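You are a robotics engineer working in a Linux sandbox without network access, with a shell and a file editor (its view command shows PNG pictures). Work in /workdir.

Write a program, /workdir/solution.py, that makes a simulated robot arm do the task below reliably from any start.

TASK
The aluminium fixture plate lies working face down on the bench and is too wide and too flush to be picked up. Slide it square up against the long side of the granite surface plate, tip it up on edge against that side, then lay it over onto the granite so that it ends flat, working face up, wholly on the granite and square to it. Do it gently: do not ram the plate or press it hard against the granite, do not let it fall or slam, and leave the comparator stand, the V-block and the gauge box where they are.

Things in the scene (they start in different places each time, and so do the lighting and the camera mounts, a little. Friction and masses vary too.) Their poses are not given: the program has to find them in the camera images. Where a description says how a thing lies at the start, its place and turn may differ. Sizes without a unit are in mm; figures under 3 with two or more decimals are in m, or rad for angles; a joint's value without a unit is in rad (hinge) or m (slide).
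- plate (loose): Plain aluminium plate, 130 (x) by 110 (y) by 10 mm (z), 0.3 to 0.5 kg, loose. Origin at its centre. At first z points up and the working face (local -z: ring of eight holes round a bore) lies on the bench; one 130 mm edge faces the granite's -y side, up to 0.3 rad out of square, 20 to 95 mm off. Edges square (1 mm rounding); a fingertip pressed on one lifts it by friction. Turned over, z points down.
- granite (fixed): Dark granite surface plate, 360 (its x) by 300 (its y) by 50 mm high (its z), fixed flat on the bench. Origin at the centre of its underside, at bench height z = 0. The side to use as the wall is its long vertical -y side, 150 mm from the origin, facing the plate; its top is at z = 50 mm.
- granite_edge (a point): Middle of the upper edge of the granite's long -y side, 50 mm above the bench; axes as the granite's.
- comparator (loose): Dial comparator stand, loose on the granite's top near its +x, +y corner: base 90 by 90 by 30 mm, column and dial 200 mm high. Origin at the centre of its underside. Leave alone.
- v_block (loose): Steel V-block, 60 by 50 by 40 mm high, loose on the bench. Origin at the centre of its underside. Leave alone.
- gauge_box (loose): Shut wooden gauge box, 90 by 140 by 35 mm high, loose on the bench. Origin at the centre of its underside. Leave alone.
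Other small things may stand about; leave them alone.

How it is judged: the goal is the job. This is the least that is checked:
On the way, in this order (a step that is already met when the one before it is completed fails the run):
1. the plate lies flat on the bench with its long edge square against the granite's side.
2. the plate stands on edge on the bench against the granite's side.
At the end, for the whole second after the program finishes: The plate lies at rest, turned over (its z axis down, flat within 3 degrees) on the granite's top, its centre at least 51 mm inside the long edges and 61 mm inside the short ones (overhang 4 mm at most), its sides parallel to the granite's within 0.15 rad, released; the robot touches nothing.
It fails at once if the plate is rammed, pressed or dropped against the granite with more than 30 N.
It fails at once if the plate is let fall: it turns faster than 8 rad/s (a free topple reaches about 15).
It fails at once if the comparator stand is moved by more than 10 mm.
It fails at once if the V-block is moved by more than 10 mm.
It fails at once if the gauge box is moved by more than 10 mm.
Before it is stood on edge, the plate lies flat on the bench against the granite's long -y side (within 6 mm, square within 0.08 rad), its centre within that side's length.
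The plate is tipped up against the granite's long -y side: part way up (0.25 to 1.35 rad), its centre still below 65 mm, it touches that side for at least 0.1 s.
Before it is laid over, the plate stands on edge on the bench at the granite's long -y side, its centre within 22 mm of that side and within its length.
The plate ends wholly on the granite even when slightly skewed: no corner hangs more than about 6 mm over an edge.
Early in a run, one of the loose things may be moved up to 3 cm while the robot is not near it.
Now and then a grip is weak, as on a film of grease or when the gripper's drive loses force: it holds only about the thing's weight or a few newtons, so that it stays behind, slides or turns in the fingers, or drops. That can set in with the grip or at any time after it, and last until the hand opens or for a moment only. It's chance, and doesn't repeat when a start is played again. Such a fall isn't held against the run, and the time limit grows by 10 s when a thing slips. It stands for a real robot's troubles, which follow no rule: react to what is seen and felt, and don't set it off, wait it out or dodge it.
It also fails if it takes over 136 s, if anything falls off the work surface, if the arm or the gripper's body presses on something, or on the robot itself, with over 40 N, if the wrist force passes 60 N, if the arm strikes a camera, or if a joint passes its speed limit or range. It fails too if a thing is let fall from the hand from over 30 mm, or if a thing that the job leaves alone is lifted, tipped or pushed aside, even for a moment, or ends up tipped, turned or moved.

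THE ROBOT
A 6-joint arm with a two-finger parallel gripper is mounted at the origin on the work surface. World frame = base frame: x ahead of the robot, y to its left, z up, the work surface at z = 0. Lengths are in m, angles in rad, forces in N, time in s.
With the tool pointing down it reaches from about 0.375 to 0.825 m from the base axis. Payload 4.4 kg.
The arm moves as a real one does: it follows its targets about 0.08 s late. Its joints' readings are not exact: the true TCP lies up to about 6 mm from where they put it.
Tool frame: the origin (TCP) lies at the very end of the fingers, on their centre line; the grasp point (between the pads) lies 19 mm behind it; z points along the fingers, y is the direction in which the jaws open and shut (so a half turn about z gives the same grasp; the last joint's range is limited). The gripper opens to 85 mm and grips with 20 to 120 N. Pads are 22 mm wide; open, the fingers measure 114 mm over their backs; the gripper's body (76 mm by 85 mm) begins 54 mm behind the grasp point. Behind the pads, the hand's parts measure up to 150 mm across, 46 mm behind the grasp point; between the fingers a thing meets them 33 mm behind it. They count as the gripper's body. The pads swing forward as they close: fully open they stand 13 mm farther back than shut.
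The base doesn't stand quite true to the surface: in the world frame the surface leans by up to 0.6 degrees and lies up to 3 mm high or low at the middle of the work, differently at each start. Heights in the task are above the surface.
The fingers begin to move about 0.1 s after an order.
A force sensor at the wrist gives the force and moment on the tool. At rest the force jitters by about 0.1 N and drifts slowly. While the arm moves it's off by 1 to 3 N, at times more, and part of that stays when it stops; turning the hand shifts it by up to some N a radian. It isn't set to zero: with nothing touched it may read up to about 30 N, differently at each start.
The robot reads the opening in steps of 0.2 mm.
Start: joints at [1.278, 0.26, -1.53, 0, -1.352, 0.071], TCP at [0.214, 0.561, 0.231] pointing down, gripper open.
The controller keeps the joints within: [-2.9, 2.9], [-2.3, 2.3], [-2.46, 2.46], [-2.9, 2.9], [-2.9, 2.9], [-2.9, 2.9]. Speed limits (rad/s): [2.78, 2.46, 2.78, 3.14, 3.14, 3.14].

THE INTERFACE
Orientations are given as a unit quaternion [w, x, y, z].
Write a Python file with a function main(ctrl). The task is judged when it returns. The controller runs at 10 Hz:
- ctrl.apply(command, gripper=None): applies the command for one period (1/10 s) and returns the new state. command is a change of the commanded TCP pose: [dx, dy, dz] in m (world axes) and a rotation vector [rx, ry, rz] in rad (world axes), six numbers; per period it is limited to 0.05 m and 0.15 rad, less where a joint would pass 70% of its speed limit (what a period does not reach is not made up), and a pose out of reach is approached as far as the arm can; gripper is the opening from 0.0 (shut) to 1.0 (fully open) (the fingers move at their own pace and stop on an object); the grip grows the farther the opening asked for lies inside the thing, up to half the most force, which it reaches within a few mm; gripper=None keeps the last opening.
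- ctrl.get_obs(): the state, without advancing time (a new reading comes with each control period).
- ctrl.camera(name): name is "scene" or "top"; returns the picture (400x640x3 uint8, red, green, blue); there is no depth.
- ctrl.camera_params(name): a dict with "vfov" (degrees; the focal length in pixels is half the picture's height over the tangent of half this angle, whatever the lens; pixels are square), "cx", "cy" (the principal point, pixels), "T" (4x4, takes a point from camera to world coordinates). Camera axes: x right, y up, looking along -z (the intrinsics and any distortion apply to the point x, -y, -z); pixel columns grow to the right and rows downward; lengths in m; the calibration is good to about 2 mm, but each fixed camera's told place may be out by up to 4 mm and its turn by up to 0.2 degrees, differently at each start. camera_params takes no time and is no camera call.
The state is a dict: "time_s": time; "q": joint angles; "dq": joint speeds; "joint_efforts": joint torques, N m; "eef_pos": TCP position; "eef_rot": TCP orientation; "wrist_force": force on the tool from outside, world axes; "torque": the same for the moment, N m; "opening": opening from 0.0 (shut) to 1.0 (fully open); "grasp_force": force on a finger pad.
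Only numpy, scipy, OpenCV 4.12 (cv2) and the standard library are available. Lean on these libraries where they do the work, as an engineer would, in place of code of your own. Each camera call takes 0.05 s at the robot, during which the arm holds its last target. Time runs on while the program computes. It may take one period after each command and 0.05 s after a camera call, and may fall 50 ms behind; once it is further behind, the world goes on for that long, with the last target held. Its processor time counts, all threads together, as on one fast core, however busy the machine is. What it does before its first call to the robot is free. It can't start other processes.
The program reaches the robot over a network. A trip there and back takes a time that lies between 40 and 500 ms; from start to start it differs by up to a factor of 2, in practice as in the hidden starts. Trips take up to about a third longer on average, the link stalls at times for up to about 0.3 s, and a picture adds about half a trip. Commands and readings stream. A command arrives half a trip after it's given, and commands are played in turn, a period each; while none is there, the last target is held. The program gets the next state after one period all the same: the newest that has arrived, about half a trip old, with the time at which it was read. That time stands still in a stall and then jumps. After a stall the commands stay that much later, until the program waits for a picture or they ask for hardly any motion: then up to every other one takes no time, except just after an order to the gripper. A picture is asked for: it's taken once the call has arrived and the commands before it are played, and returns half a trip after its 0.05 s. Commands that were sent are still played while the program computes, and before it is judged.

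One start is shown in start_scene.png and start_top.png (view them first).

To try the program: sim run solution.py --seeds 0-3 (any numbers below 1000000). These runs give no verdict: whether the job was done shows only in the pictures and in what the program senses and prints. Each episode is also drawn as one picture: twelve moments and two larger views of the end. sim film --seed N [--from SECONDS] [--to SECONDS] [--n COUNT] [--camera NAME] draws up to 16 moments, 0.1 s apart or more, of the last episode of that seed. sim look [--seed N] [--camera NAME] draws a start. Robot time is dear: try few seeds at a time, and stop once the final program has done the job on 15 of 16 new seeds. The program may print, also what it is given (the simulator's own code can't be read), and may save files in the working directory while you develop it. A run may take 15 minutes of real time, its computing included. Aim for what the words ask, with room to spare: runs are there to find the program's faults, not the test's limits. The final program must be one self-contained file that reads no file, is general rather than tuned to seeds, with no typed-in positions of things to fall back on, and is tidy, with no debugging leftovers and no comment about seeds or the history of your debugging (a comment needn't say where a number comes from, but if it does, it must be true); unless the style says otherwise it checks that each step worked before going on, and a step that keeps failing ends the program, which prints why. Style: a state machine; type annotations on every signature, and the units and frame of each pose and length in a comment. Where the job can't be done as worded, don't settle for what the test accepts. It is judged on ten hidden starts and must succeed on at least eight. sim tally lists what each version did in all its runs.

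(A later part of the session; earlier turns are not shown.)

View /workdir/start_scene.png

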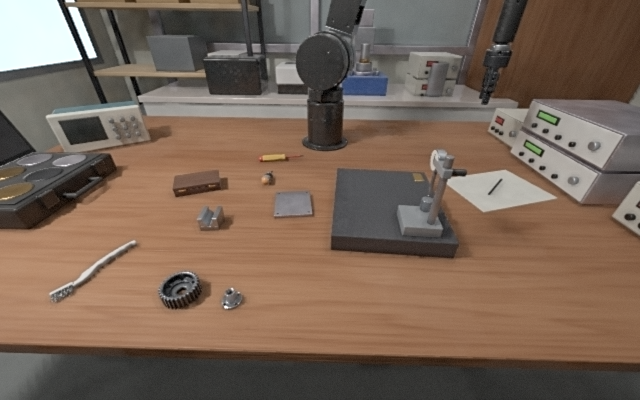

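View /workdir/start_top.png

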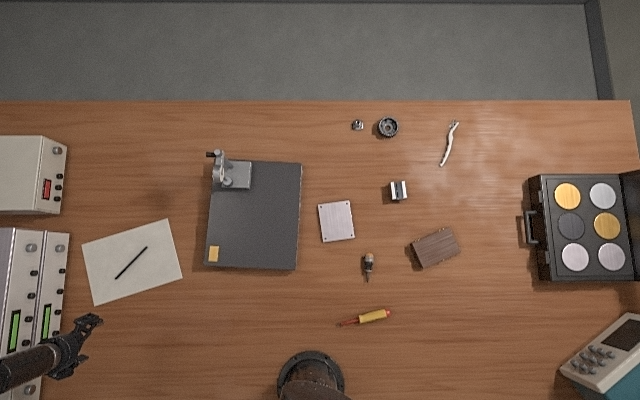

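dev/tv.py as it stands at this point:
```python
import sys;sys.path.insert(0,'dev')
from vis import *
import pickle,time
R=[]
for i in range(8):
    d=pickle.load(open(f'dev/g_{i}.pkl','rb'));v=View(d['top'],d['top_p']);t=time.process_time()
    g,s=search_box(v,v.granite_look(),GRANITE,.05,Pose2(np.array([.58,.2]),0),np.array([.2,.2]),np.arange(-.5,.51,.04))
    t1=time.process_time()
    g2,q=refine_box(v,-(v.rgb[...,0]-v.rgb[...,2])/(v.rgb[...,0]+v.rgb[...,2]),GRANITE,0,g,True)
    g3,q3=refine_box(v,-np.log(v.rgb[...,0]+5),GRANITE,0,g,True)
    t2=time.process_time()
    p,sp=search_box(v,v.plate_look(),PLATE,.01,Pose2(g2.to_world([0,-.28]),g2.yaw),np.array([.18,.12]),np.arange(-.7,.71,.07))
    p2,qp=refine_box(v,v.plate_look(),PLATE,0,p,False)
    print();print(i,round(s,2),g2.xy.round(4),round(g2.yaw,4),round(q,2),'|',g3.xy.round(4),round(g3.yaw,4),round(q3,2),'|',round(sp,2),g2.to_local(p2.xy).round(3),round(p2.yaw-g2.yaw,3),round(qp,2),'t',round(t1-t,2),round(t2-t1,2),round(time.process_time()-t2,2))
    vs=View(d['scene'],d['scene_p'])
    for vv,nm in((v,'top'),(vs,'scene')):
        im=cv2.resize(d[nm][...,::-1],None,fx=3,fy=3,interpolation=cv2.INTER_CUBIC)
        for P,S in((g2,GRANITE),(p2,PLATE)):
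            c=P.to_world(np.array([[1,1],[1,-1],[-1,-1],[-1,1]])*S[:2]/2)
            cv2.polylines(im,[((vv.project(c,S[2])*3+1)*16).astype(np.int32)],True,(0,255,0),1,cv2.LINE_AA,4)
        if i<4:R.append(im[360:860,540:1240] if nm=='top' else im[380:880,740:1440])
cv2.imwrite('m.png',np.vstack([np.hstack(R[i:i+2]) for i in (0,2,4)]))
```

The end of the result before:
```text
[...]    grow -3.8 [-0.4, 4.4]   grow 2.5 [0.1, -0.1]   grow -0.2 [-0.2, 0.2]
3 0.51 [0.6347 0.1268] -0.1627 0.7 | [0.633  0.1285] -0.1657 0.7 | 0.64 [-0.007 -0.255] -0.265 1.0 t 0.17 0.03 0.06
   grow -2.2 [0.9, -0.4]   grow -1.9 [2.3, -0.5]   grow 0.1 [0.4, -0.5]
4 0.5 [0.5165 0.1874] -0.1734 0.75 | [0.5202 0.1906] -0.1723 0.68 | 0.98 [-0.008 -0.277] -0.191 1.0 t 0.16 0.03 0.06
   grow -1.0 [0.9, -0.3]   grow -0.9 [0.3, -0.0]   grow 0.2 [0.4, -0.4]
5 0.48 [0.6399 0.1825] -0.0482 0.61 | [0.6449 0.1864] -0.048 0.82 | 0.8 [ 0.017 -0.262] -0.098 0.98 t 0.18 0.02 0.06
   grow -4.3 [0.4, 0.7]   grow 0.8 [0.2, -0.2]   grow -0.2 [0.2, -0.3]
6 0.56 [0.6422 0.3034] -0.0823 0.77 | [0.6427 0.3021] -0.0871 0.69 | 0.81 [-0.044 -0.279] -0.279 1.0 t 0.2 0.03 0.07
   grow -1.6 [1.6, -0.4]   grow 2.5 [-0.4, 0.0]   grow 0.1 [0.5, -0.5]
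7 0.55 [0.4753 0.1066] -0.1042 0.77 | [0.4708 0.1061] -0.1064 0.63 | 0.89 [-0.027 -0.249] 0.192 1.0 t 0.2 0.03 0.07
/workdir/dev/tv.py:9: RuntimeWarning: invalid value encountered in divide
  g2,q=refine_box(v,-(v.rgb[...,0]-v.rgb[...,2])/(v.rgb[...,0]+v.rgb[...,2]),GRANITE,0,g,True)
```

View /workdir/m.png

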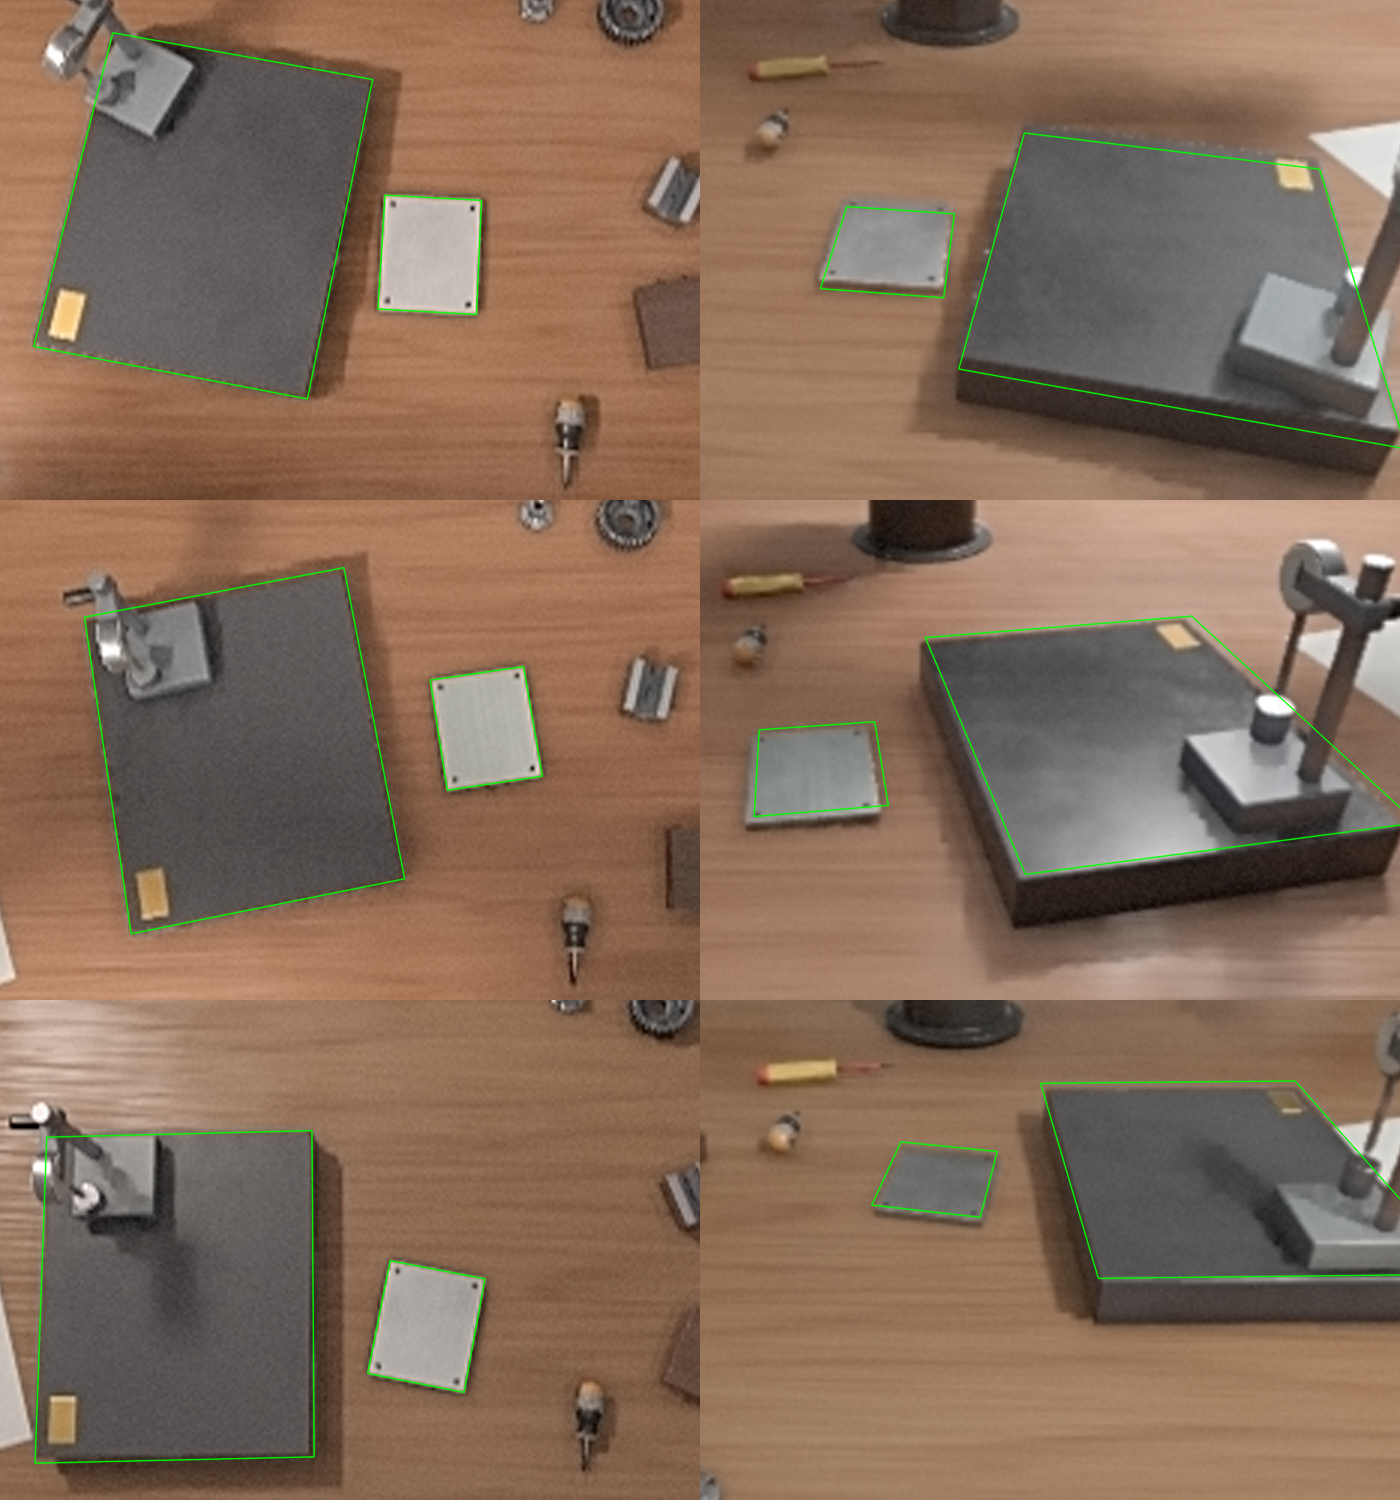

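```bash
cd /workdir && sed -i 's|-(v.rgb\[...,0\]-v.rgb\[...,2\])/(v.rgb\[...,0\]+v.rgb\[...,2\])|v.rgb[...,2]-v.rgb[...,0]|; s|-np.log(v.rgb\[...,0\]+5)|-np.abs(v.rgb[...,2]-v.rgb[...,0]).clip(0,40)|' dev/tv.py && python3 dev/tv.py
cat > dev/probe.py <<'E'
import pickle
def main(ctrl):
    log=[]
    o=ctrl.get_obs()
    P=o['eef_pos'].copy(); R=Rotation.from_quat(o['eef_rot'],scalar_first=True)
    S=dict(P=P,R=R,tag='')
    def step(p,r=None,g=None):
        r=S['R'] if r is None else r
        o=ctrl.apply(np.r_[p-S['P'],(r*S['R'].inv()).as_rotvec()],g)
        S['P']=np.array(p);S['R']=r
        log.append(dict(o,cmd=S['P'].copy(),cr=r.as_quat(scalar_first=True),tag=S['tag']));return o
    def move(p,r=None,v=.25,w=.9,g=None):
        r=S['R'] if r is None else r
        p0,r0=S['P'].copy(),S['R'];d=(r*r0.inv()).as_rotvec()
        n=int(max(np.linalg.norm(p-p0)/v,np.linalg.norm(d)/w)*15)+2
        for i in range(1,n+1):
            s=i/n;s=s*s*(3-2*s);o=step(p0+(p-p0)*s,Rotation.from_rotvec(d*s)*r0,g)
        return o
    def wait(n):
        for i in range(n):o=step(S['P'])
        return o
    v=View(ctrl.camera('top'),ctrl.camera_params('top'))
    g,s=search_box(v,v.granite_look(),GRANITE,.05,Pose2(np.array([.58,.2]),0),np.array([.2,.2]),np.arange(-.5,.51,.04))
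    g,q=refine_box(v,v.rgb[...,2]-v.rgb[...,0],GRANITE,0,g,True)
    p,sp=search_box(v,v.plate_look(),PLATE,.01,Pose2(g.to_world([0,-.28]),g.yaw),np.array([.18,.12]),np.arange(-.7,.71,.07))
    p,qp=refine_box(v,v.plate_look(),PLATE,0,p,False)
    down=lambda yaw:Rotation.from_euler('z',yaw+np.pi/2)*Rotation.from_euler('x',np.pi)
    b=p.to_world([0,-.055-.011-.015])
    S['tag']='go'
    move(np.r_[.33,.2,.28],down(p.yaw),g=.5)
    move(np.r_[b,.12]);wait(6)
    ims={c:ctrl.camera(c) for c in('top','scene')}
    move(np.r_[b,.013],v=.1);o=wait(10);f0=o['wrist_force']
    S['tag']='touch'
    for i in range(100):
        o=step(S['P']+[0,0,-.0003])
        if o['wrist_force'][2]-f0[2]>5:break
    zc=o['eef_pos'][2]
    o=wait(12)
    S['tag']='up'
    move(np.r_[b,zc+.0035],v=.01);o=wait(10)
    S['tag']='push'
    u=g.to_local(p.xy)[0]
    move(np.r_[p.to_world([0,-.066]),zc+.0035],v=.02)
    move(np.r_[g.to_world([u,-.15-.121-.012]),zc+.0035],down(g.yaw),v=.03,w=.15);o=wait(10);f0=o['wrist_force']
    n=np.r_[g.axes()[:,1],0]
    S['tag']='wall'
    for i in range(100):
        o=step(S['P']+n*.0003)
        if -(o['wrist_force']-f0)@n>6:break
    o=wait(15)
    ims.update({c+'2':ctrl.camera(c) for c in('top','scene')})
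    S['tag']='back'
    for i in range(20):step(S['P']-n*.0002)
    wait(8)
    pickle.dump(dict(log=log,ims=ims,g=(g.xy,g.yaw),p=(p.xy,p.yaw)),open('/workdir/dev/probe.pkl','wb'))
E
cat dev/vis.py dev/probe.py > dev/p1.py; sim run dev/p1.py --seeds 1
```

```text
   grow -0.3 [1.2, -2.2]   grow -2.5 [1.1, -1.6]   grow 0.3 [0.7, -0.3]
0 0.57 [0.6288 0.2036] -0.1908 0.7 | [0.6293 0.2015] -0.1936 0.92 | 0.94 [ 0.003 -0.253] 0.13 1.0 t 0.19 0.03 0.06
   grow -0.9 [-0.6, 0.4]   grow -2.2 [-2.0, 0.7]   grow -0.2 [0.1, -0.3]
1 0.55 [0.5884 0.179 ] 0.1776 0.94 | [0.5897 0.1784] 0.1765 0.86 | 0.83 [-0.027 -0.276] -0.05 1.0 t 0.26 0.05 0.09
   grow -1.6 [0.9, -0.5]   grow -1.9 [0.8, -0.5]   grow -0.1 [0.0, 0.0]
2 0.46 [0.5101 0.2614] 0.0409 0.81 | [0.5098 0.2609] 0.0367 0.81 | 0.85 [-0.041 -0.276] -0.209 1.0 t 0.17 0.02 0.06
   grow -0.0 [-0.5, 0.1]   grow -1.9 [-1.3, 0.9]   grow -0.2 [-0.2, 0.2]
3 0.51 [0.6368 0.1306] -0.1646 0.92 | [0.6365 0.1292] -0.1664 0.95 | 0.65 [-0.008 -0.26 ] -0.264 1.0 t 0.16 0.03 0.06
   grow -0.6 [0.6, -0.6]   grow -1.3 [0.7, -1.6]   grow 0.0 [0.4, -0.5]
4 0.5 [0.517  0.1903] -0.1726 0.92 | [0.517  0.1917] -0.1649 0.82 | 0.97 [-0.008 -0.28 ] -0.193 1.0 t 0.18 0.03 0.05
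   grow -0.5 [0.4, -0.1]   grow -2.6 [0.7, -0.3]   grow 0.2 [0.5, -0.3]
5 0.48 [0.643  0.1865] -0.048 0.94 | [0.6433 0.1863] -0.047 0.92 | 0.81 [ 0.014 -0.266] -0.099 1.0 t 0.2 0.03 0.08
   grow -1.2 [0.4, -1.6]   grow -2.1 [0.2, -1.7]   grow -0.2 [0.2, -0.3]
6 0.56 [0.6425 0.3064] -0.0845 0.74 | [0.6423 0.3058] -0.0842 0.76 | 0.77 [-0.044 -0.282] -0.277 1.0 t 0.24 0.04 0.09
   grow 0.3 [-0.3, 0.2]   grow -0.2 [-0.2, 0.3]   grow 0.1 [0.5, -0.5]
7 0.55 [0.4758 0.1078] -0.1084 0.91 | [0.4753 0.1072] -0.1083 0.91 | 0.86 [-0.026 -0.251] 0.196 1.0 t 0.24 0.04 0.09
seed 1: ran (32.68 s, 0.23 s of it while the program computed)
  peaks (forces smoothed over 0.04 s; joint_speed as a share of its limit): {'wrist_N': 22.04, 'joint_speed': 0.23}
  printed:
       grow -0.9 [-0.6, 0.4]   grow -0.2 [0.1, -0.3]
seed 1 drawn, picture: /workdir/pics/film_9_1.png
1 run
```

```bash
cd /workdir && cat > dev/show.py <<'E'
import pickle,numpy as np,cv2,sys
from scipy.spatial.transform import Rotation as Ro
np.set_printoptions(precision=2,suppress=True,linewidth=200)
d=pickle.load(open('dev/probe.pkl','rb'));L=d['log'];xy,yaw=d['g']
R=Ro.from_euler('z',yaw).as_matrix();O=np.r_[xy,0]+R@[0,-.15,0]
f0=L[0]['wrist_force']
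for i,o in enumerate(L):
    if o['tag'] in('go','push') and i%4: continue
    print(i,o['tag'],'%.2f'%o['time_s'],(o['cmd']-O)@R*1e3,(o['eef_pos']-O)@R*1e3,(o['wrist_force']-f0)@R,(o['torque']-L[0]['torque'])@R,'%.2f'%o['opening'])
I=d['ims'];cv2.imwrite('m.png',cv2.resize(np.vstack([np.hstack([I['top'],I['scene']]),np.hstack([I['top2'],I['scene2']])])[...,::-1],None,fx=1.4,fy=1.4))
E
python3 dev/show.py
```

View /workdir/m.png

View /workdir/pics/film_9_1.png

```text
0 go 0.63 [-301.47  589.82  230.97] [-301.72  591.72  230.72] [0. 0. 0.] [0. 0. 0.] 1.00
4 go 1.02 [-296.    549.63  236.25] [-301.72  591.72  230.72] [ 0.15 -0.03  0.07] [-0.02  0.02 -0.  ] 0.99
8 go 1.36 [-285.56  472.95  246.31] [-298.94  567.43  233.57] [0.4  0.16 0.1 ] [-0.    0.01  0.01] 0.50
12 go 1.83 [-272.99  380.63  258.43] [-286.1   485.34  247.01] [0.4  0.46 1.23] [-0.04  0.    0.03] 0.50
16 go 2.23 [-261.14  293.53  269.87] [-272.95  394.33  259.49] [ 1.97  0.25 -0.47] [-0.05 -0.01  0.04] 0.50
20 go 2.66 [-252.83  232.49  277.88] [-259.93  299.84  272.  ] [0.77 0.16 1.13] [-0.06 -0.01  0.07] 0.50
24 go 3.00 [-250.01  215.14  279.54] [-252.04  242.82  279.32] [-0.12  0.02  0.05] [-0.07 -0.02  0.08] 0.50
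28 go 3.42 [-236.2  188.6  269.5] [-249.37  216.    282.15] [0.81 0.66 0.19] [-0.05 -0.04  0.09] 0.50
32 go 3.86 [-208.22  134.79  249.15] [-238.16  190.44  270.96] [ 0.33  0.77 -0.32] [-0.02 -0.04  0.08] 0.50
36 go 4.16 [-171.21   63.63  222.24] [-219.13  152.9   256.51] [0.91 0.58 0.65] [-0.04 -0.04  0.11] 0.50
40 go 4.63 [-130.33  -14.97  192.51] [-182.68   71.68  221.02] [2.12 0.41 0.11] [-0.05 -0.05  0.09] 0.50
44 go 5.06 [-90.74 -91.08 163.72] [-140.58  -10.48  189.21] [-0.34  0.67  0.23] [-0.04 -0.03  0.09] 0.50
48 go 5.42 [ -57.6  -154.81  139.62] [-105.37  -78.62  162.61] [ 0.58  0.13 -0.88] [-0.05 -0.03  0.07] 0.50
52 go 5.86 [ -36.06 -196.23  123.96] [ -67.94 -150.36  134.56] [0.83 0.07 0.11] [-0.06 -0.04  0.09] 0.50
56 go 6.25 [ -30.62 -206.68  120.  ] [ -40.32 -193.67  122.31] [0.89 0.81 0.61] [-0.07 -0.05  0.09] 0.50
60 go 6.65 [ -30.62 -206.68  120.  ] [ -30.52 -206.3   120.  ] [ 0.64  0.5  -0.01] [-0.06 -0.02  0.09] 0.50
64 go 8.02 [ -30.62 -206.68  112.07] [ -30.51 -206.3   120.  ] [0.72 0.44 0.28] [-0.05 -0.02  0.09] 0.50
68 go 8.41 [ -30.62 -206.68   84.04] [ -26.77 -207.84  119.6 ] [0.76 0.42 0.64] [-0.04 -0.02  0.09] 0.50
72 go 8.79 [ -30.62 -206.68   48.96] [ -30.65 -206.25   85.77] [ 0.83  0.34 -0.25] [-0.04 -0.02  0.1 ] 0.50
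76 go 9.19 [ -30.62 -206.68   20.93] [ -30.5  -206.34   52.73] [0.81 0.33 0.62] [-0.04 -0.04  0.09] 0.50
80 go 9.61 [ -30.62 -206.68   13.  ] [ -30.76 -206.24   22.55] [0.4  0.62 0.15] [-0.04 -0.04  0.1 ] 0.50
84 go 9.98 [ -30.62 -206.68   13.  ] [ -30.63 -206.3    13.15] [0.58 0.54 0.06] [-0.04 -0.03  0.09] 0.50
88 go 10.42 [ -30.62 -206.68   13.  ] [ -30.63 -206.3    13.15] [ 0.65  0.54 -0.01] [-0.05 -0.02  0.09] 0.50
90 touch 10.53 [ -30.62 -206.68   12.7 ] [ -30.63 -206.3    13.15] [ 0.64  0.22 -0.11] [-0.06 -0.04  0.07] 0.50
91 touch 10.62 [ -30.62 -206.68   12.4 ] [ -30.63 -206.3    13.15] [0.68 0.51 0.1 ] [-0.02 -0.05  0.09] 0.50
92 touch 10.78 [ -30.62 -206.68   12.1 ] [ -30.63 -206.3    13.15] [ 0.58  0.53 -0.07] [-0.04 -0.01  0.1 ] 0.50
93 touch 10.88 [ -30.62 -206.68   11.8 ] [ -30.63 -206.3    13.15] [0.69 0.18 0.16] [-0.05 -0.03  0.08] 0.50
94 touch 11.01 [ -30.62 -206.68   11.5 ] [ -30.63 -206.3    13.15] [ 0.39  0.29 -0.04] [-0.04 -0.03  0.06] 0.50
95 touch 11.08 [ -30.62 -206.68   11.2 ] [ -30.63 -206.3    13.15] [0.39 0.44 0.31] [-0.04 -0.02  0.08] 0.50
96 touch 11.19 [ -30.62 -206.68   10.9 ] [ -30.06 -206.54   13.15] [0.63 0.37 0.24] [-0.04 -0.03  0.09] 0.50
97 touch 11.32 [ -30.62 -206.68   10.6 ] [ -30.06 -206.54   13.15] [0.65 0.27 0.32] [-0.06 -0.02  0.09] 0.50
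98 touch 11.39 [ -30.62 -206.68   10.3 ] [ -30.06 -206.53   13.15] [0.75 0.27 0.15] [-0.04 -0.04  0.09] 0.50
99 touch 11.47 [ -30.62 -206.68   10.  ] [ -29.97 -206.57   13.15] [ 0.55  0.29 -0.06] [-0.05  0.01  0.08] 0.50
100 touch 11.60 [ -30.62 -206.68    9.7 ] [ -29.47 -206.78   13.15] [0.66 0.4  0.27] [-0.04 -0.03  0.09] 0.50
101 touch 11.69 [ -30.62 -206.68    9.4 ] [ -29.71 -206.68   12.64] [ 0.45  0.28 -0.07] [-0.04 -0.04  0.09] 0.50
102 touch 11.79 [ -30.62 -206.68    9.1 ] [ -29.69 -206.69   11.56] [ 0.82  0.3  -0.01] [-0.04 -0.02  0.09] 0.50
103 touch 11.89 [ -30.62 -206.68    8.8 ] [ -30.1  -206.52   10.62] [0.72 0.38 0.24] [-0.05 -0.02  0.09] 0.50
104 touch 11.99 [ -30.62 -206.68    8.5 ] [ -30.84 -206.22    9.78] [ 0.87 -0.15  0.18] [-0.03 -0.02  0.09] 0.50
105 touch 12.10 [ -30.62 -206.68    8.2 ] [ -31.35 -206.      9.32] [0.36 0.51 0.05] [-0.04 -0.02  0.08] 0.50
106 touch 12.21 [ -30.62 -206.68    7.9 ] [ -30.8  -206.23    9.24] [0.6  0.49 0.19] [-0.04 -0.03  0.08] 0.50
107 touch 12.30 [ -30.62 -206.68    7.6 ] [ -30.89 -206.2     9.07] [0.74 0.53 0.32] [-0.06 -0.02  0.09] 0.50
108 touch 12.40 [ -30.62 -206.68    7.3 ] [ -31.03 -206.14    8.77] [0.67 0.1  0.33] [-0.04 -0.04  0.1 ] 0.50
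109 touch 12.51 [ -30.62 -206.68    7.  ] [ -30.97 -206.16    8.37] [0.52 0.45 0.62] [-0.02 -0.02  0.09] 0.50
110 touch 12.61 [ -30.62 -206.68    6.7 ] [ -30.81 -206.23    8.04] [0.64 0.56 0.38] [-0.06 -0.04  0.1 ] 0.50
111 touch 12.72 [ -30.62 -206.68    6.4 ] [ -30.9  -206.19    7.84] [0.45 0.44 0.51] [-0.04 -0.04  0.08] 0.50
112 touch 12.78 [ -30.62 -206.68    6.1 ] [ -30.95 -206.17    7.74] [0.59 0.49 0.33] [-0.03 -0.02  0.09] 0.50
113 touch 12.88 [ -30.62 -206.68    5.8 ] [ -31.08 -206.12    7.49] [0.75 0.35 0.31] [-0.05 -0.04  0.08] 0.50
114 touch 12.98 [ -30.62 -206.68    5.5 ] [ -30.64 -206.3     7.19] [0.83 0.24 0.19] [-0.04 -0.03  0.08] 0.50
115 touch 13.11 [ -30.62 -206.68    5.2 ] [ -30.83 -206.22    6.79] [0.62 0.59 0.37] [-0.06 -0.02  0.07] 0.50
116 touch 13.21 [ -30.62 -206.68    4.9 ] [ -30.98 -206.16    6.49] [0.56 0.35 0.58] [-0.04 -0.03  0.09] 0.50
117 touch 13.32 [ -30.62 -206.68    4.6 ] [ -30.57 -206.33    6.19] [0.82 0.52 0.29] [-0.02 -0.03  0.1 ] 0.50
118 touch 13.42 [ -30.62 -206.68    4.3 ] [ -30.67 -206.29    5.93] [0.59 0.35 0.23] [-0.04 -0.04  0.09] 0.50
119 touch 13.52 [ -30.62 -206.68    4.  ] [ -30.8  -206.24    5.66] [0.68 0.62 0.39] [-0.03 -0.03  0.08] 0.50
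120 touch 13.60 [ -30.62 -206.68    3.7 ] [ -30.92 -206.19    5.42] [0.71 0.33 0.3 ] [-0.05 -0.02  0.08] 0.50
121 touch 13.70 [ -30.62 -206.68    3.4 ] [ -30.47 -206.37    5.13] [ 0.67  0.36 -0.04] [-0.03 -0.02  0.09] 0.50
122 touch 13.78 [ -30.62 -206.68    3.1 ] [ -30.59 -206.32    4.89] [0.64 0.42 0.11] [-0.06 -0.01  0.09] 0.50
123 touch 13.90 [ -30.62 -206.68    2.8 ] [ -30.75 -206.26    4.56] [0.75 0.55 0.06] [-0.05 -0.01  0.08] 0.50
124 touch 14.02 [ -30.62 -206.68    2.5 ] [ -30.45 -206.38    4.23] [ 0.86  0.17 -0.16] [-0.05 -0.05  0.08] 0.50
125 touch 14.12 [ -30.62 -206.68    2.2 ] [ -30.46 -206.38    3.95] [0.74 0.29 0.04] [-0.03 -0.02  0.08] 0.50
126 touch 14.21 [ -30.62 -206.68    1.9 ] [ -30.58 -206.32    3.69] [0.65 0.42 0.31] [-0.04 -0.03  0.08] 0.50
127 touch 14.31 [ -30.62 -206.68    1.6 ] [ -30.72 -206.27    3.41] [0.77 0.46 0.23] [-0.03 -0.03  0.07] 0.50
128 touch 14.33 [ -30.62 -206.68    1.3 ] [ -30.74 -206.26    3.33] [0.02 0.4  0.22] [-0.03  0.02  0.09] 0.50
129 touch 14.43 [ -30.62 -206.68    1.  ] [ -30.4  -206.79    3.14] [0.75 0.23 0.06] [-0.05 -0.03  0.08] 0.50
130 touch 14.60 [ -30.62 -206.68    0.7 ] [ -30.65 -206.7     2.64] [0.7  0.49 0.01] [-0.03 -0.03  0.08] 0.50
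131 touch 14.70 [ -30.62 -206.68    0.4 ] [ -30.76 -206.65    2.35] [0.36 0.69 0.17] [-0.01  0.02  0.11] 0.50
132 touch 14.82 [ -30.62 -206.68    0.1 ] [ -30.35 -206.82    2.02] [0.53 0.21 0.02] [-0.05 -0.05  0.08] 0.50
133 touch 14.92 [ -30.62 -206.68   -0.2 ] [ -30.5  -206.76    1.74] [0.6 0.6 0.1] [-0.05 -0.03  0.07] 0.50
134 touch 15.00 [ -30.62 -206.68   -0.5 ] [ -30.61 -206.72    1.5 ] [0.71 0.24 0.19] [-0.06 -0.03  0.09] 0.50
135 touch 15.11 [ -30.62 -206.68   -0.8 ] [ -30.34 -206.83    1.19] [ 0.69 -0.03  0.16] [-0.06 -0.05  0.08] 0.50
136 touch 15.20 [ -30.62 -206.68   -1.1 ] [ -30.31 -206.84    0.93] [0.61 0.11 0.06] [-0.05 -0.01  0.08] 0.50
137 touch 15.30 [ -30.62 -206.68   -1.4 ] [ -30.44 -206.78    0.64] [ 0.38  0.47 -0.03] [-0.04 -0.03  0.08] 0.50
138 touch 15.38 [ -30.62 -206.68   -1.7 ] [ -30.56 -206.73    0.4 ] [0.79 0.09 0.26] [-0.04 -0.03  0.08] 0.50
139 touch 15.44 [ -30.62 -206.68   -2.  ] [ -30.56 -206.74    0.23] [0.42 0.29 0.42] [-0.03 -0.    0.08] 0.50
140 touch 15.54 [ -30.62 -206.68   -2.3 ] [ -30.2  -206.89   -0.05] [0.63 0.26 0.12] [-0.03 -0.03  0.1 ] 0.50
141 touch 15.67 [ -30.62 -206.68   -2.6 ] [ -30.37 -206.81   -0.41] [ 0.46  0.27 -0.06] [-0.06 -0.02  0.09] 0.50
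142 touch 15.78 [ -30.62 -206.68   -2.9 ] [ -30.54 -206.74   -0.75] [ 0.4   0.35 -0.15] [-0.06 -0.03  0.09] 0.50
143 touch 15.85 [ -30.62 -206.68   -3.2 ] [ -30.16 -206.9    -0.94] [0.71 0.36 0.25] [-0.06 -0.04  0.09] 0.50
144 touch 15.95 [ -30.62 -206.68   -3.5 ] [ -30.19 -206.89   -1.22] [0.44 0.26 0.08] [-0.06 -0.03  0.09] 0.50
145 touch 16.05 [ -30.62 -206.68   -3.8 ] [ -30.33 -206.83   -1.51] [0.46 0.37 0.08] [-0.05 -0.03  0.08] 0.50
146 touch 16.21 [ -30.62 -206.68   -4.1 ] [ -30.14 -206.91   -1.96] [0.5  0.2  0.07] [-0.04 -0.04  0.09] 0.50
147 touch 16.31 [ -30.62 -206.68   -4.4 ] [ -30.08 -206.94   -2.22] [1.31 0.08 4.85] [-0.11 -0.07  0.09] 0.50
148 touch 16.41 [ -30.62 -206.68   -4.7 ] [ -30.12 -206.94   -2.34] [ 1.33  0.19 18.67] [-0.04  0.25  0.09] 0.50
149 touch 16.51 [ -30.62 -206.68   -4.7 ] [ -30.03 -206.97   -2.35] [-2.43  2.17 21.61] [0.39 1.07 0.04] 0.50
150 touch 16.58 [ -30.62 -206.68   -4.7 ] [ -30.03 -206.97   -2.35] [-2.67  2.49 21.82] [0.43 1.11 0.05] 0.50
151 touch 16.68 [ -30.62 -206.68   -4.7 ] [ -30.03 -206.97   -2.35] [-2.66  2.53 21.86] [0.41 1.13 0.04] 0.50
152 touch 16.80 [ -30.62 -206.68   -4.7 ] [ -30.03 -206.97   -2.35] [-2.77  2.53 21.81] [0.42 1.13 0.04] 0.50
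153 touch 16.90 [ -30.62 -206.68   -4.7 ] [ -30.03 -206.97   -2.35] [-2.59  2.54 21.87] [0.4  1.12 0.04] 0.50
154 touch 16.99 [ -30.62 -206.68   -4.7 ] [ -30.03 -206.97   -2.35] [-2.66  2.49 21.77] [0.39 1.14 0.02] 0.50
155 touch 17.09 [ -30.62 -206.68   -4.7 ] [ -30.03 -206.97   -2.35] [-2.78  2.44 21.86] [0.42 1.13 0.05] 0.50
156 touch 17.22 [ -30.62 -206.68   -4.7 ] [ -30.03 -206.97   -2.35] [-2.78  2.45 21.95] [0.42 1.12 0.06] 0.50
157 touch 17.27 [ -30.62 -206.68   -4.7 ] [ -30.03 -206.97   -2.35] [-2.83  2.67 22.13] [0.42 1.13 0.05] 0.50
158 touch 17.38 [ -30.62 -206.68   -4.7 ] [ -30.03 -206.97   -2.35] [-2.79  2.55 21.8 ] [0.43 1.13 0.04] 0.50
159 touch 17.52 [ -30.62 -206.68   -4.7 ] [ -30.03 -206.97   -2.35] [-2.62  2.47 21.85] [0.41 1.11 0.04] 0.50
160 touch 17.57 [ -30.62 -206.68   -4.7 ] [ -30.03 -206.97   -2.35] [-2.82  2.55 21.86] [0.39 1.14 0.05] 0.50
161 up 17.71 [ -30.62 -206.68   -4.54] [ -30.03 -206.97   -2.35] [-2.77  2.5  21.81] [0.43 1.11 0.03] 0.50
162 up 17.82 [ -30.62 -206.68   -4.09] [ -30.03 -206.97   -2.35] [-2.82  2.5  21.77] [0.42 1.13 0.05] 0.50
163 up 17.90 [ -30.62 -206.68   -3.44] [ -30.03 -206.97   -2.35] [-2.68  2.57 21.69] [0.4  1.14 0.04] 0.50
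164 up 18.00 [ -30.62 -206.68   -2.64] [ -30.03 -206.97   -2.35] [-2.63  2.64 22.06] [0.44 1.13 0.04] 0.50
165 up 18.12 [ -30.62 -206.68   -1.77] [ -30.03 -206.97   -2.35] [-2.57  2.44 21.88] [0.42 1.14 0.03] 0.50
166 up 18.20 [ -30.62 -206.68   -0.91] [ -30.03 -206.97   -2.36] [-2.67  2.57 21.93] [0.41 1.14 0.04] 0.50
167 up 18.31 [ -30.62 -206.68   -0.11] [ -30.03 -206.97   -2.35] [-2.67  2.39 21.91] [0.4  1.13 0.03] 0.50
168 up 18.42 [ -30.62 -206.68    0.55] [ -30.03 -206.97   -2.35] [-2.87  2.58 21.92] [0.42 1.13 0.03] 0.50
169 up 18.51 [ -30.62 -206.68    0.99] [ -30.03 -206.97   -2.35] [-2.77  2.44 21.91] [0.43 1.13 0.02] 0.50
170 up 18.61 [ -30.62 -206.68    1.16] [ -30.03 -206.97   -2.35] [-2.64  2.58 21.77] [0.43 1.13 0.03] 0.50
171 up 18.68 [ -30.62 -206.68    1.16] [ -30.03 -206.97   -2.35] [-2.76  2.54 21.71] [0.42 1.13 0.03] 0.50
172 up 18.75 [ -30.62 -206.68    1.16] [ -30.03 -206.97   -2.35] [-2.67  2.46 21.98] [0.42 1.12 0.04] 0.50
173 up 18.82 [ -30.62 -206.68    1.16] [ -30.03 -206.97   -2.35] [-2.81  2.52 21.87] [0.41 1.14 0.04] 0.50
174 up 18.96 [ -30.62 -206.68    1.16] [ -30.03 -206.97   -2.35] [-2.53  2.41 21.83] [0.41 1.13 0.05] 0.50
175 up 19.02 [ -30.62 -206.68    1.16] [ -30.03 -206.97   -2.35] [-2.67  2.53 21.77] [0.41 1.13 0.05] 0.50
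176 up 19.18 [ -30.62 -206.68    1.16] [ -30.03 -206.97   -2.36] [-2.85  2.44 21.94] [0.42 1.13 0.05] 0.50
177 up 19.30 [ -30.62 -206.68    1.16] [ -30.03 -206.97   -2.35] [-2.83  2.53 21.9 ] [0.41 1.11 0.03] 0.50
178 up 19.40 [ -30.62 -206.68    1.16] [ -30.03 -206.97   -2.35] [-2.62  2.55 21.85] [0.43 1.13 0.04] 0.50
179 up 19.51 [ -30.62 -206.68    1.16] [ -30.03 -206.97   -2.35] [-2.62  2.5  21.97] [0.42 1.12 0.06] 0.50
180 up 19.62 [ -30.62 -206.68    1.16] [ -30.03 -206.97   -2.35] [-2.75  2.59 21.88] [0.42 1.12 0.05] 0.50
184 push 19.98 [ -30.45 -203.3     1.16] [ -30.03 -206.97   -2.36] [-2.79  2.46 21.83] [0.4  1.12 0.03] 0.50
188 push 20.39 [ -30.11 -196.65    1.16] [ -29.84 -206.53   -2.18] [ 0.88 -2.09  2.84] [-0.47  0.02  0.14] 0.50
192 push 20.81 [ -29.88 -191.95    1.16] [ -30.64 -199.17   -2.23] [ 0.76 -2.56  1.68] [-0.56 -0.05  0.13] 0.50
196 push 21.20 [ -29.78 -190.16    1.16] [ -29.1  -192.53    2.09] [ 0.64 -0.29 -0.76] [-0.21 -0.01  0.11] 0.50
200 push 21.57 [ -29.43 -184.07    1.16] [ -29.58 -189.81    1.31] [ 0.74 -1.06  1.13] [-0.27 -0.12  0.05] 0.50
204 push 22.02 [ -28.9  -174.77    1.16] [ -29.9  -182.34    1.88] [ 0.59 -0.43 -0.66] [-0.18 -0.06  0.09] 0.50
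208 push 22.42 [ -28.28 -163.77    1.16] [ -28.88 -173.13    1.76] [ 0.6  -0.9   0.75] [-0.24 -0.03  0.09] 0.50
212 push 22.79 [ -27.64 -152.58    1.16] [ -28.09 -163.1     1.73] [ 0.74 -0.8   1.29] [-0.25 -0.03  0.09] 0.50
216 push 23.19 [ -27.08 -142.71    1.16] [ -27.45 -152.43    1.72] [ 1.   -0.92  1.25] [-0.26 -0.04  0.1 ] 0.50
220 push 23.62 [ -26.69 -135.68    1.16] [ -26.92 -142.51    1.74] [ 0.67 -0.89  0.84] [-0.24 -0.03  0.08] 0.50
224 push 24.02 [ -26.53 -133.      1.16] [ -26.55 -135.34    1.73] [ 0.79 -0.25  0.17] [-0.21 -0.02  0.09] 0.50
228 push 24.38 [ -26.53 -133.      1.16] [ -26.36 -132.67    1.72] [ 0.65 -0.49  0.41] [-0.24 -0.03  0.1 ] 0.50
232 push 24.82 [ -26.53 -133.      1.16] [ -26.36 -132.63    1.72] [ 0.6  -0.51  0.66] [-0.23 -0.04  0.1 ] 0.50
235 wall 25.11 [ -26.53 -132.7     1.16] [ -26.36 -132.63    1.72] [ 0.69 -0.58  0.61] [-0.22 -0.04  0.1 ] 0.50
236 wall 25.17 [ -26.53 -132.4     1.16] [ -26.36 -132.63    1.72] [ 0.55 -0.56  0.63] [-0.22 -0.04  0.1 ] 0.50
237 wall 25.31 [ -26.53 -132.1     1.16] [ -26.36 -132.63    1.73] [ 0.8  -0.7   0.56] [-0.23 -0.03  0.09] 0.50
238 wall 25.41 [ -26.53 -131.8     1.16] [ -26.36 -132.63    1.72] [ 0.65 -0.57  0.41] [-0.22 -0.06  0.11] 0.50
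239 wall 25.48 [ -26.53 -131.5     1.16] [ -26.36 -132.63    1.72] [ 0.62 -0.69  0.48] [-0.25 -0.03  0.1 ] 0.50
240 wall 25.57 [ -26.53 -131.2     1.16] [ -26.36 -132.63    1.72] [ 0.44 -0.69  0.43] [-0.25  0.01  0.14] 0.50
241 wall 25.71 [ -26.53 -130.9     1.16] [ -26.13 -132.08    1.74] [ 0.45 -9.08 -0.2 ] [-1.87  0.08  0.19] 0.50
242 wall 25.81 [ -26.53 -130.9     1.16] [ -26.1  -132.05    1.66] [ -1.07 -10.45   2.85] [-2.08  0.33  0.23] 0.50
243 wall 25.90 [ -26.53 -130.9     1.16] [ -26.17 -132.03    1.76] [  1.31 -11.37  -0.64] [-2.32 -0.1   0.23] 0.50
244 wall 26.01 [ -26.53 -130.9     1.16] [ -26.19 -132.01    1.91] [  1.79 -12.32  -2.  ] [-2.49 -0.22  0.21] 0.50
245 wall 26.10 [ -26.53 -130.9     1.16] [ -26.12 -131.83    1.94] [ -0.13 -20.61  -1.85] [-4.04  0.15  0.27] 0.50
246 wall 26.15 [ -26.53 -130.9     1.16] [ -26.12 -131.82    1.93] [  0.02 -20.78  -1.96] [-4.1   0.16  0.27] 0.50
247 wall 26.32 [ -26.53 -130.9     1.16] [ -26.12 -131.82    1.93] [ -0.01 -20.92  -1.75] [-4.1   0.16  0.26] 0.50
248 wall 26.42 [ -26.53 -130.9     1.16] [ -26.12 -131.82    1.93] [ -0.19 -20.89  -1.86] [-4.11  0.14  0.25] 0.50
249 wall 26.51 [ -26.53 -130.9     1.16] [ -26.12 -131.82    1.93] [ -0.18 -20.72  -1.77] [-4.09  0.15  0.27] 0.50
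250 wall 26.59 [ -26.53 -130.9     1.16] [ -26.12 -131.82    1.93] [ -0.09 -20.73  -1.72] [-4.1   0.15  0.28] 0.50
251 wall 26.62 [ -26.53 -130.9     1.16] [ -26.12 -131.82    1.93] [  0.07 -20.85  -1.9 ] [-4.08  0.15  0.27] 0.50
252 wall 26.80 [ -26.53 -130.9     1.16] [ -26.12 -131.82    1.93] [ -0.22 -20.95  -1.74] [-4.1   0.15  0.26] 0.50
253 wall 26.80 [ -26.53 -130.9     1.16] [ -26.12 -131.82    1.93] [ -0.22 -20.95  -1.74] [-4.1   0.15  0.26] 0.50
254 wall 27.02 [ -26.53 -130.9     1.16] [ -26.12 -131.82    1.93] [ -0.08 -20.77  -1.79] [-4.1   0.15  0.27] 0.50
255 wall 27.09 [ -26.53 -130.9     1.16] [ -26.12 -131.82    1.93] [ -0.08 -20.8   -1.91] [-4.09  0.17  0.27] 0.50
256 wall 27.19 [ -26.53 -130.9     1.16] [ -26.12 -131.82    1.93] [ -0.01 -20.74  -1.67] [-4.09  0.15  0.26] 0.50
257 back 28.35 [ -26.53 -131.1     1.16] [ -26.12 -131.82    1.93] [ -0.03 -20.81  -1.79] [-4.08  0.16  0.26] 0.50
258 back 28.43 [ -26.53 -131.3     1.16] [ -26.12 -131.82    1.93] [ -0.3  -20.98  -1.84] [-4.09  0.14  0.27] 0.50
259 back 28.50 [ -26.53 -131.5     1.16] [ -26.12 -131.82    1.93] [ -0.05 -20.82  -1.8 ] [-4.1   0.15  0.25] 0.50
260 back 28.62 [ -26.53 -131.7     1.16] [ -26.12 -131.82    1.93] [ -0.01 -20.97  -1.96] [-4.1   0.16  0.25] 0.50
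261 back 28.75 [ -26.53 -131.9     1.16] [ -26.12 -131.82    1.93] [  0.1  -20.95  -1.78] [-4.1   0.15  0.26] 0.50
262 back 28.84 [ -26.53 -132.1     1.16] [ -26.12 -131.82    1.93] [ -0.08 -20.93  -1.7 ] [-4.09  0.15  0.26] 0.50
263 back 28.93 [ -26.53 -132.3     1.16] [ -26.12 -131.82    1.93] [ -0.07 -20.91  -1.75] [-4.09  0.16  0.27] 0.50
264 back 29.02 [ -26.53 -132.5     1.16] [ -26.12 -131.82    1.93] [  0.01 -20.72  -1.77] [-4.09  0.16  0.26] 0.50
265 back 29.07 [ -26.53 -132.7     1.16] [ -26.12 -131.82    1.93] [  0.03 -20.77  -1.84] [-4.09  0.14  0.26] 0.50
266 back 29.25 [ -26.53 -132.9     1.16] [ -26.13 -131.82    1.93] [ -0.03 -20.9   -1.74] [-4.11  0.14  0.25] 0.50
267 back 29.35 [ -26.53 -133.1     1.16] [ -26.12 -131.82    1.93] [ -0.12 -21.05  -2.03] [-4.09  0.15  0.25] 0.50
268 back 29.43 [ -26.53 -133.3     1.16] [ -26.12 -131.82    1.93] [ -0.11 -20.96  -1.7 ] [-4.09  0.15  0.26] 0.50
269 back 29.52 [ -26.53 -133.5     1.16] [ -26.12 -131.82    1.93] [ -0.13 -20.9   -1.77] [-4.08  0.17  0.25] 0.50
270 back 29.65 [ -26.53 -133.7     1.16] [ -26.12 -131.82    1.93] [ -0.11 -20.81  -1.91] [-4.08  0.15  0.26] 0.50
271 back 29.74 [ -26.53 -133.9     1.16] [ -26.12 -131.82    1.93] [ -0.06 -20.81  -1.89] [-4.1   0.18  0.27] 0.50
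272 back 29.82 [ -26.53 -134.1     1.16] [ -26.12 -131.82    1.93] [  0.04 -20.99  -1.84] [-4.11  0.14  0.26] 0.50
273 back 29.94 [ -26.53 -134.3     1.16] [ -26.12 -131.82    1.93] [ -0.05 -20.85  -1.72] [-4.09  0.15  0.25] 0.50
274 back 30.05 [ -26.53 -134.5     1.16] [ -26.12 -131.82    1.93] [ -0.   -20.89  -1.71] [-4.08  0.1   0.24] 0.50
275 back 30.14 [ -26.53 -134.7     1.16] [ -26.12 -131.82    1.93] [ -0.01 -20.83  -1.84] [-4.08  0.12  0.23] 0.50
276 back 30.24 [ -26.53 -134.9     1.16] [ -26.12 -131.82    1.93] [  0.35 -20.49  -1.98] [-4.09  0.11  0.21] 0.50
277 back 30.31 [ -26.53 -134.9     1.16] [ -26.12 -131.82    1.93] [  0.14 -20.74  -1.75] [-4.08  0.11  0.22] 0.50
278 back 30.43 [ -26.53 -134.9     1.16] [ -26.12 -131.82    1.93] [  0.41 -20.88  -1.87] [-4.06  0.09  0.22] 0.50
279 back 30.51 [ -26.53 -134.9     1.16] [ -26.12 -131.82    1.93] [  0.59 -20.76  -1.96] [-4.06  0.07  0.19] 0.50
280 back 30.61 [ -26.53 -134.9     1.16] [ -26.12 -131.82    1.93] [  0.43 -20.38  -1.72] [-4.08  0.04  0.19] 0.50
281 back 30.72 [ -26.53 -134.9     1.16] [ -26.12 -131.82    1.93] [  0.72 -20.54  -1.82] [-4.07  0.06  0.2 ] 0.50
282 back 30.85 [ -26.53 -134.9     1.16] [ -26.12 -131.82    1.93] [  0.39 -20.67  -1.83] [-4.06  0.05  0.18] 0.50
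283 back 30.93 [ -26.53 -134.9     1.16] [ -26.12 -131.82    1.93] [  0.59 -20.6   -1.8 ] [-4.08  0.06  0.19] 0.50
284 back 31.04 [ -26.53 -134.9     1.16] [ -26.11 -131.82    1.93] [  0.34 -20.64  -1.87] [-4.07  0.05  0.19] 0.50
```

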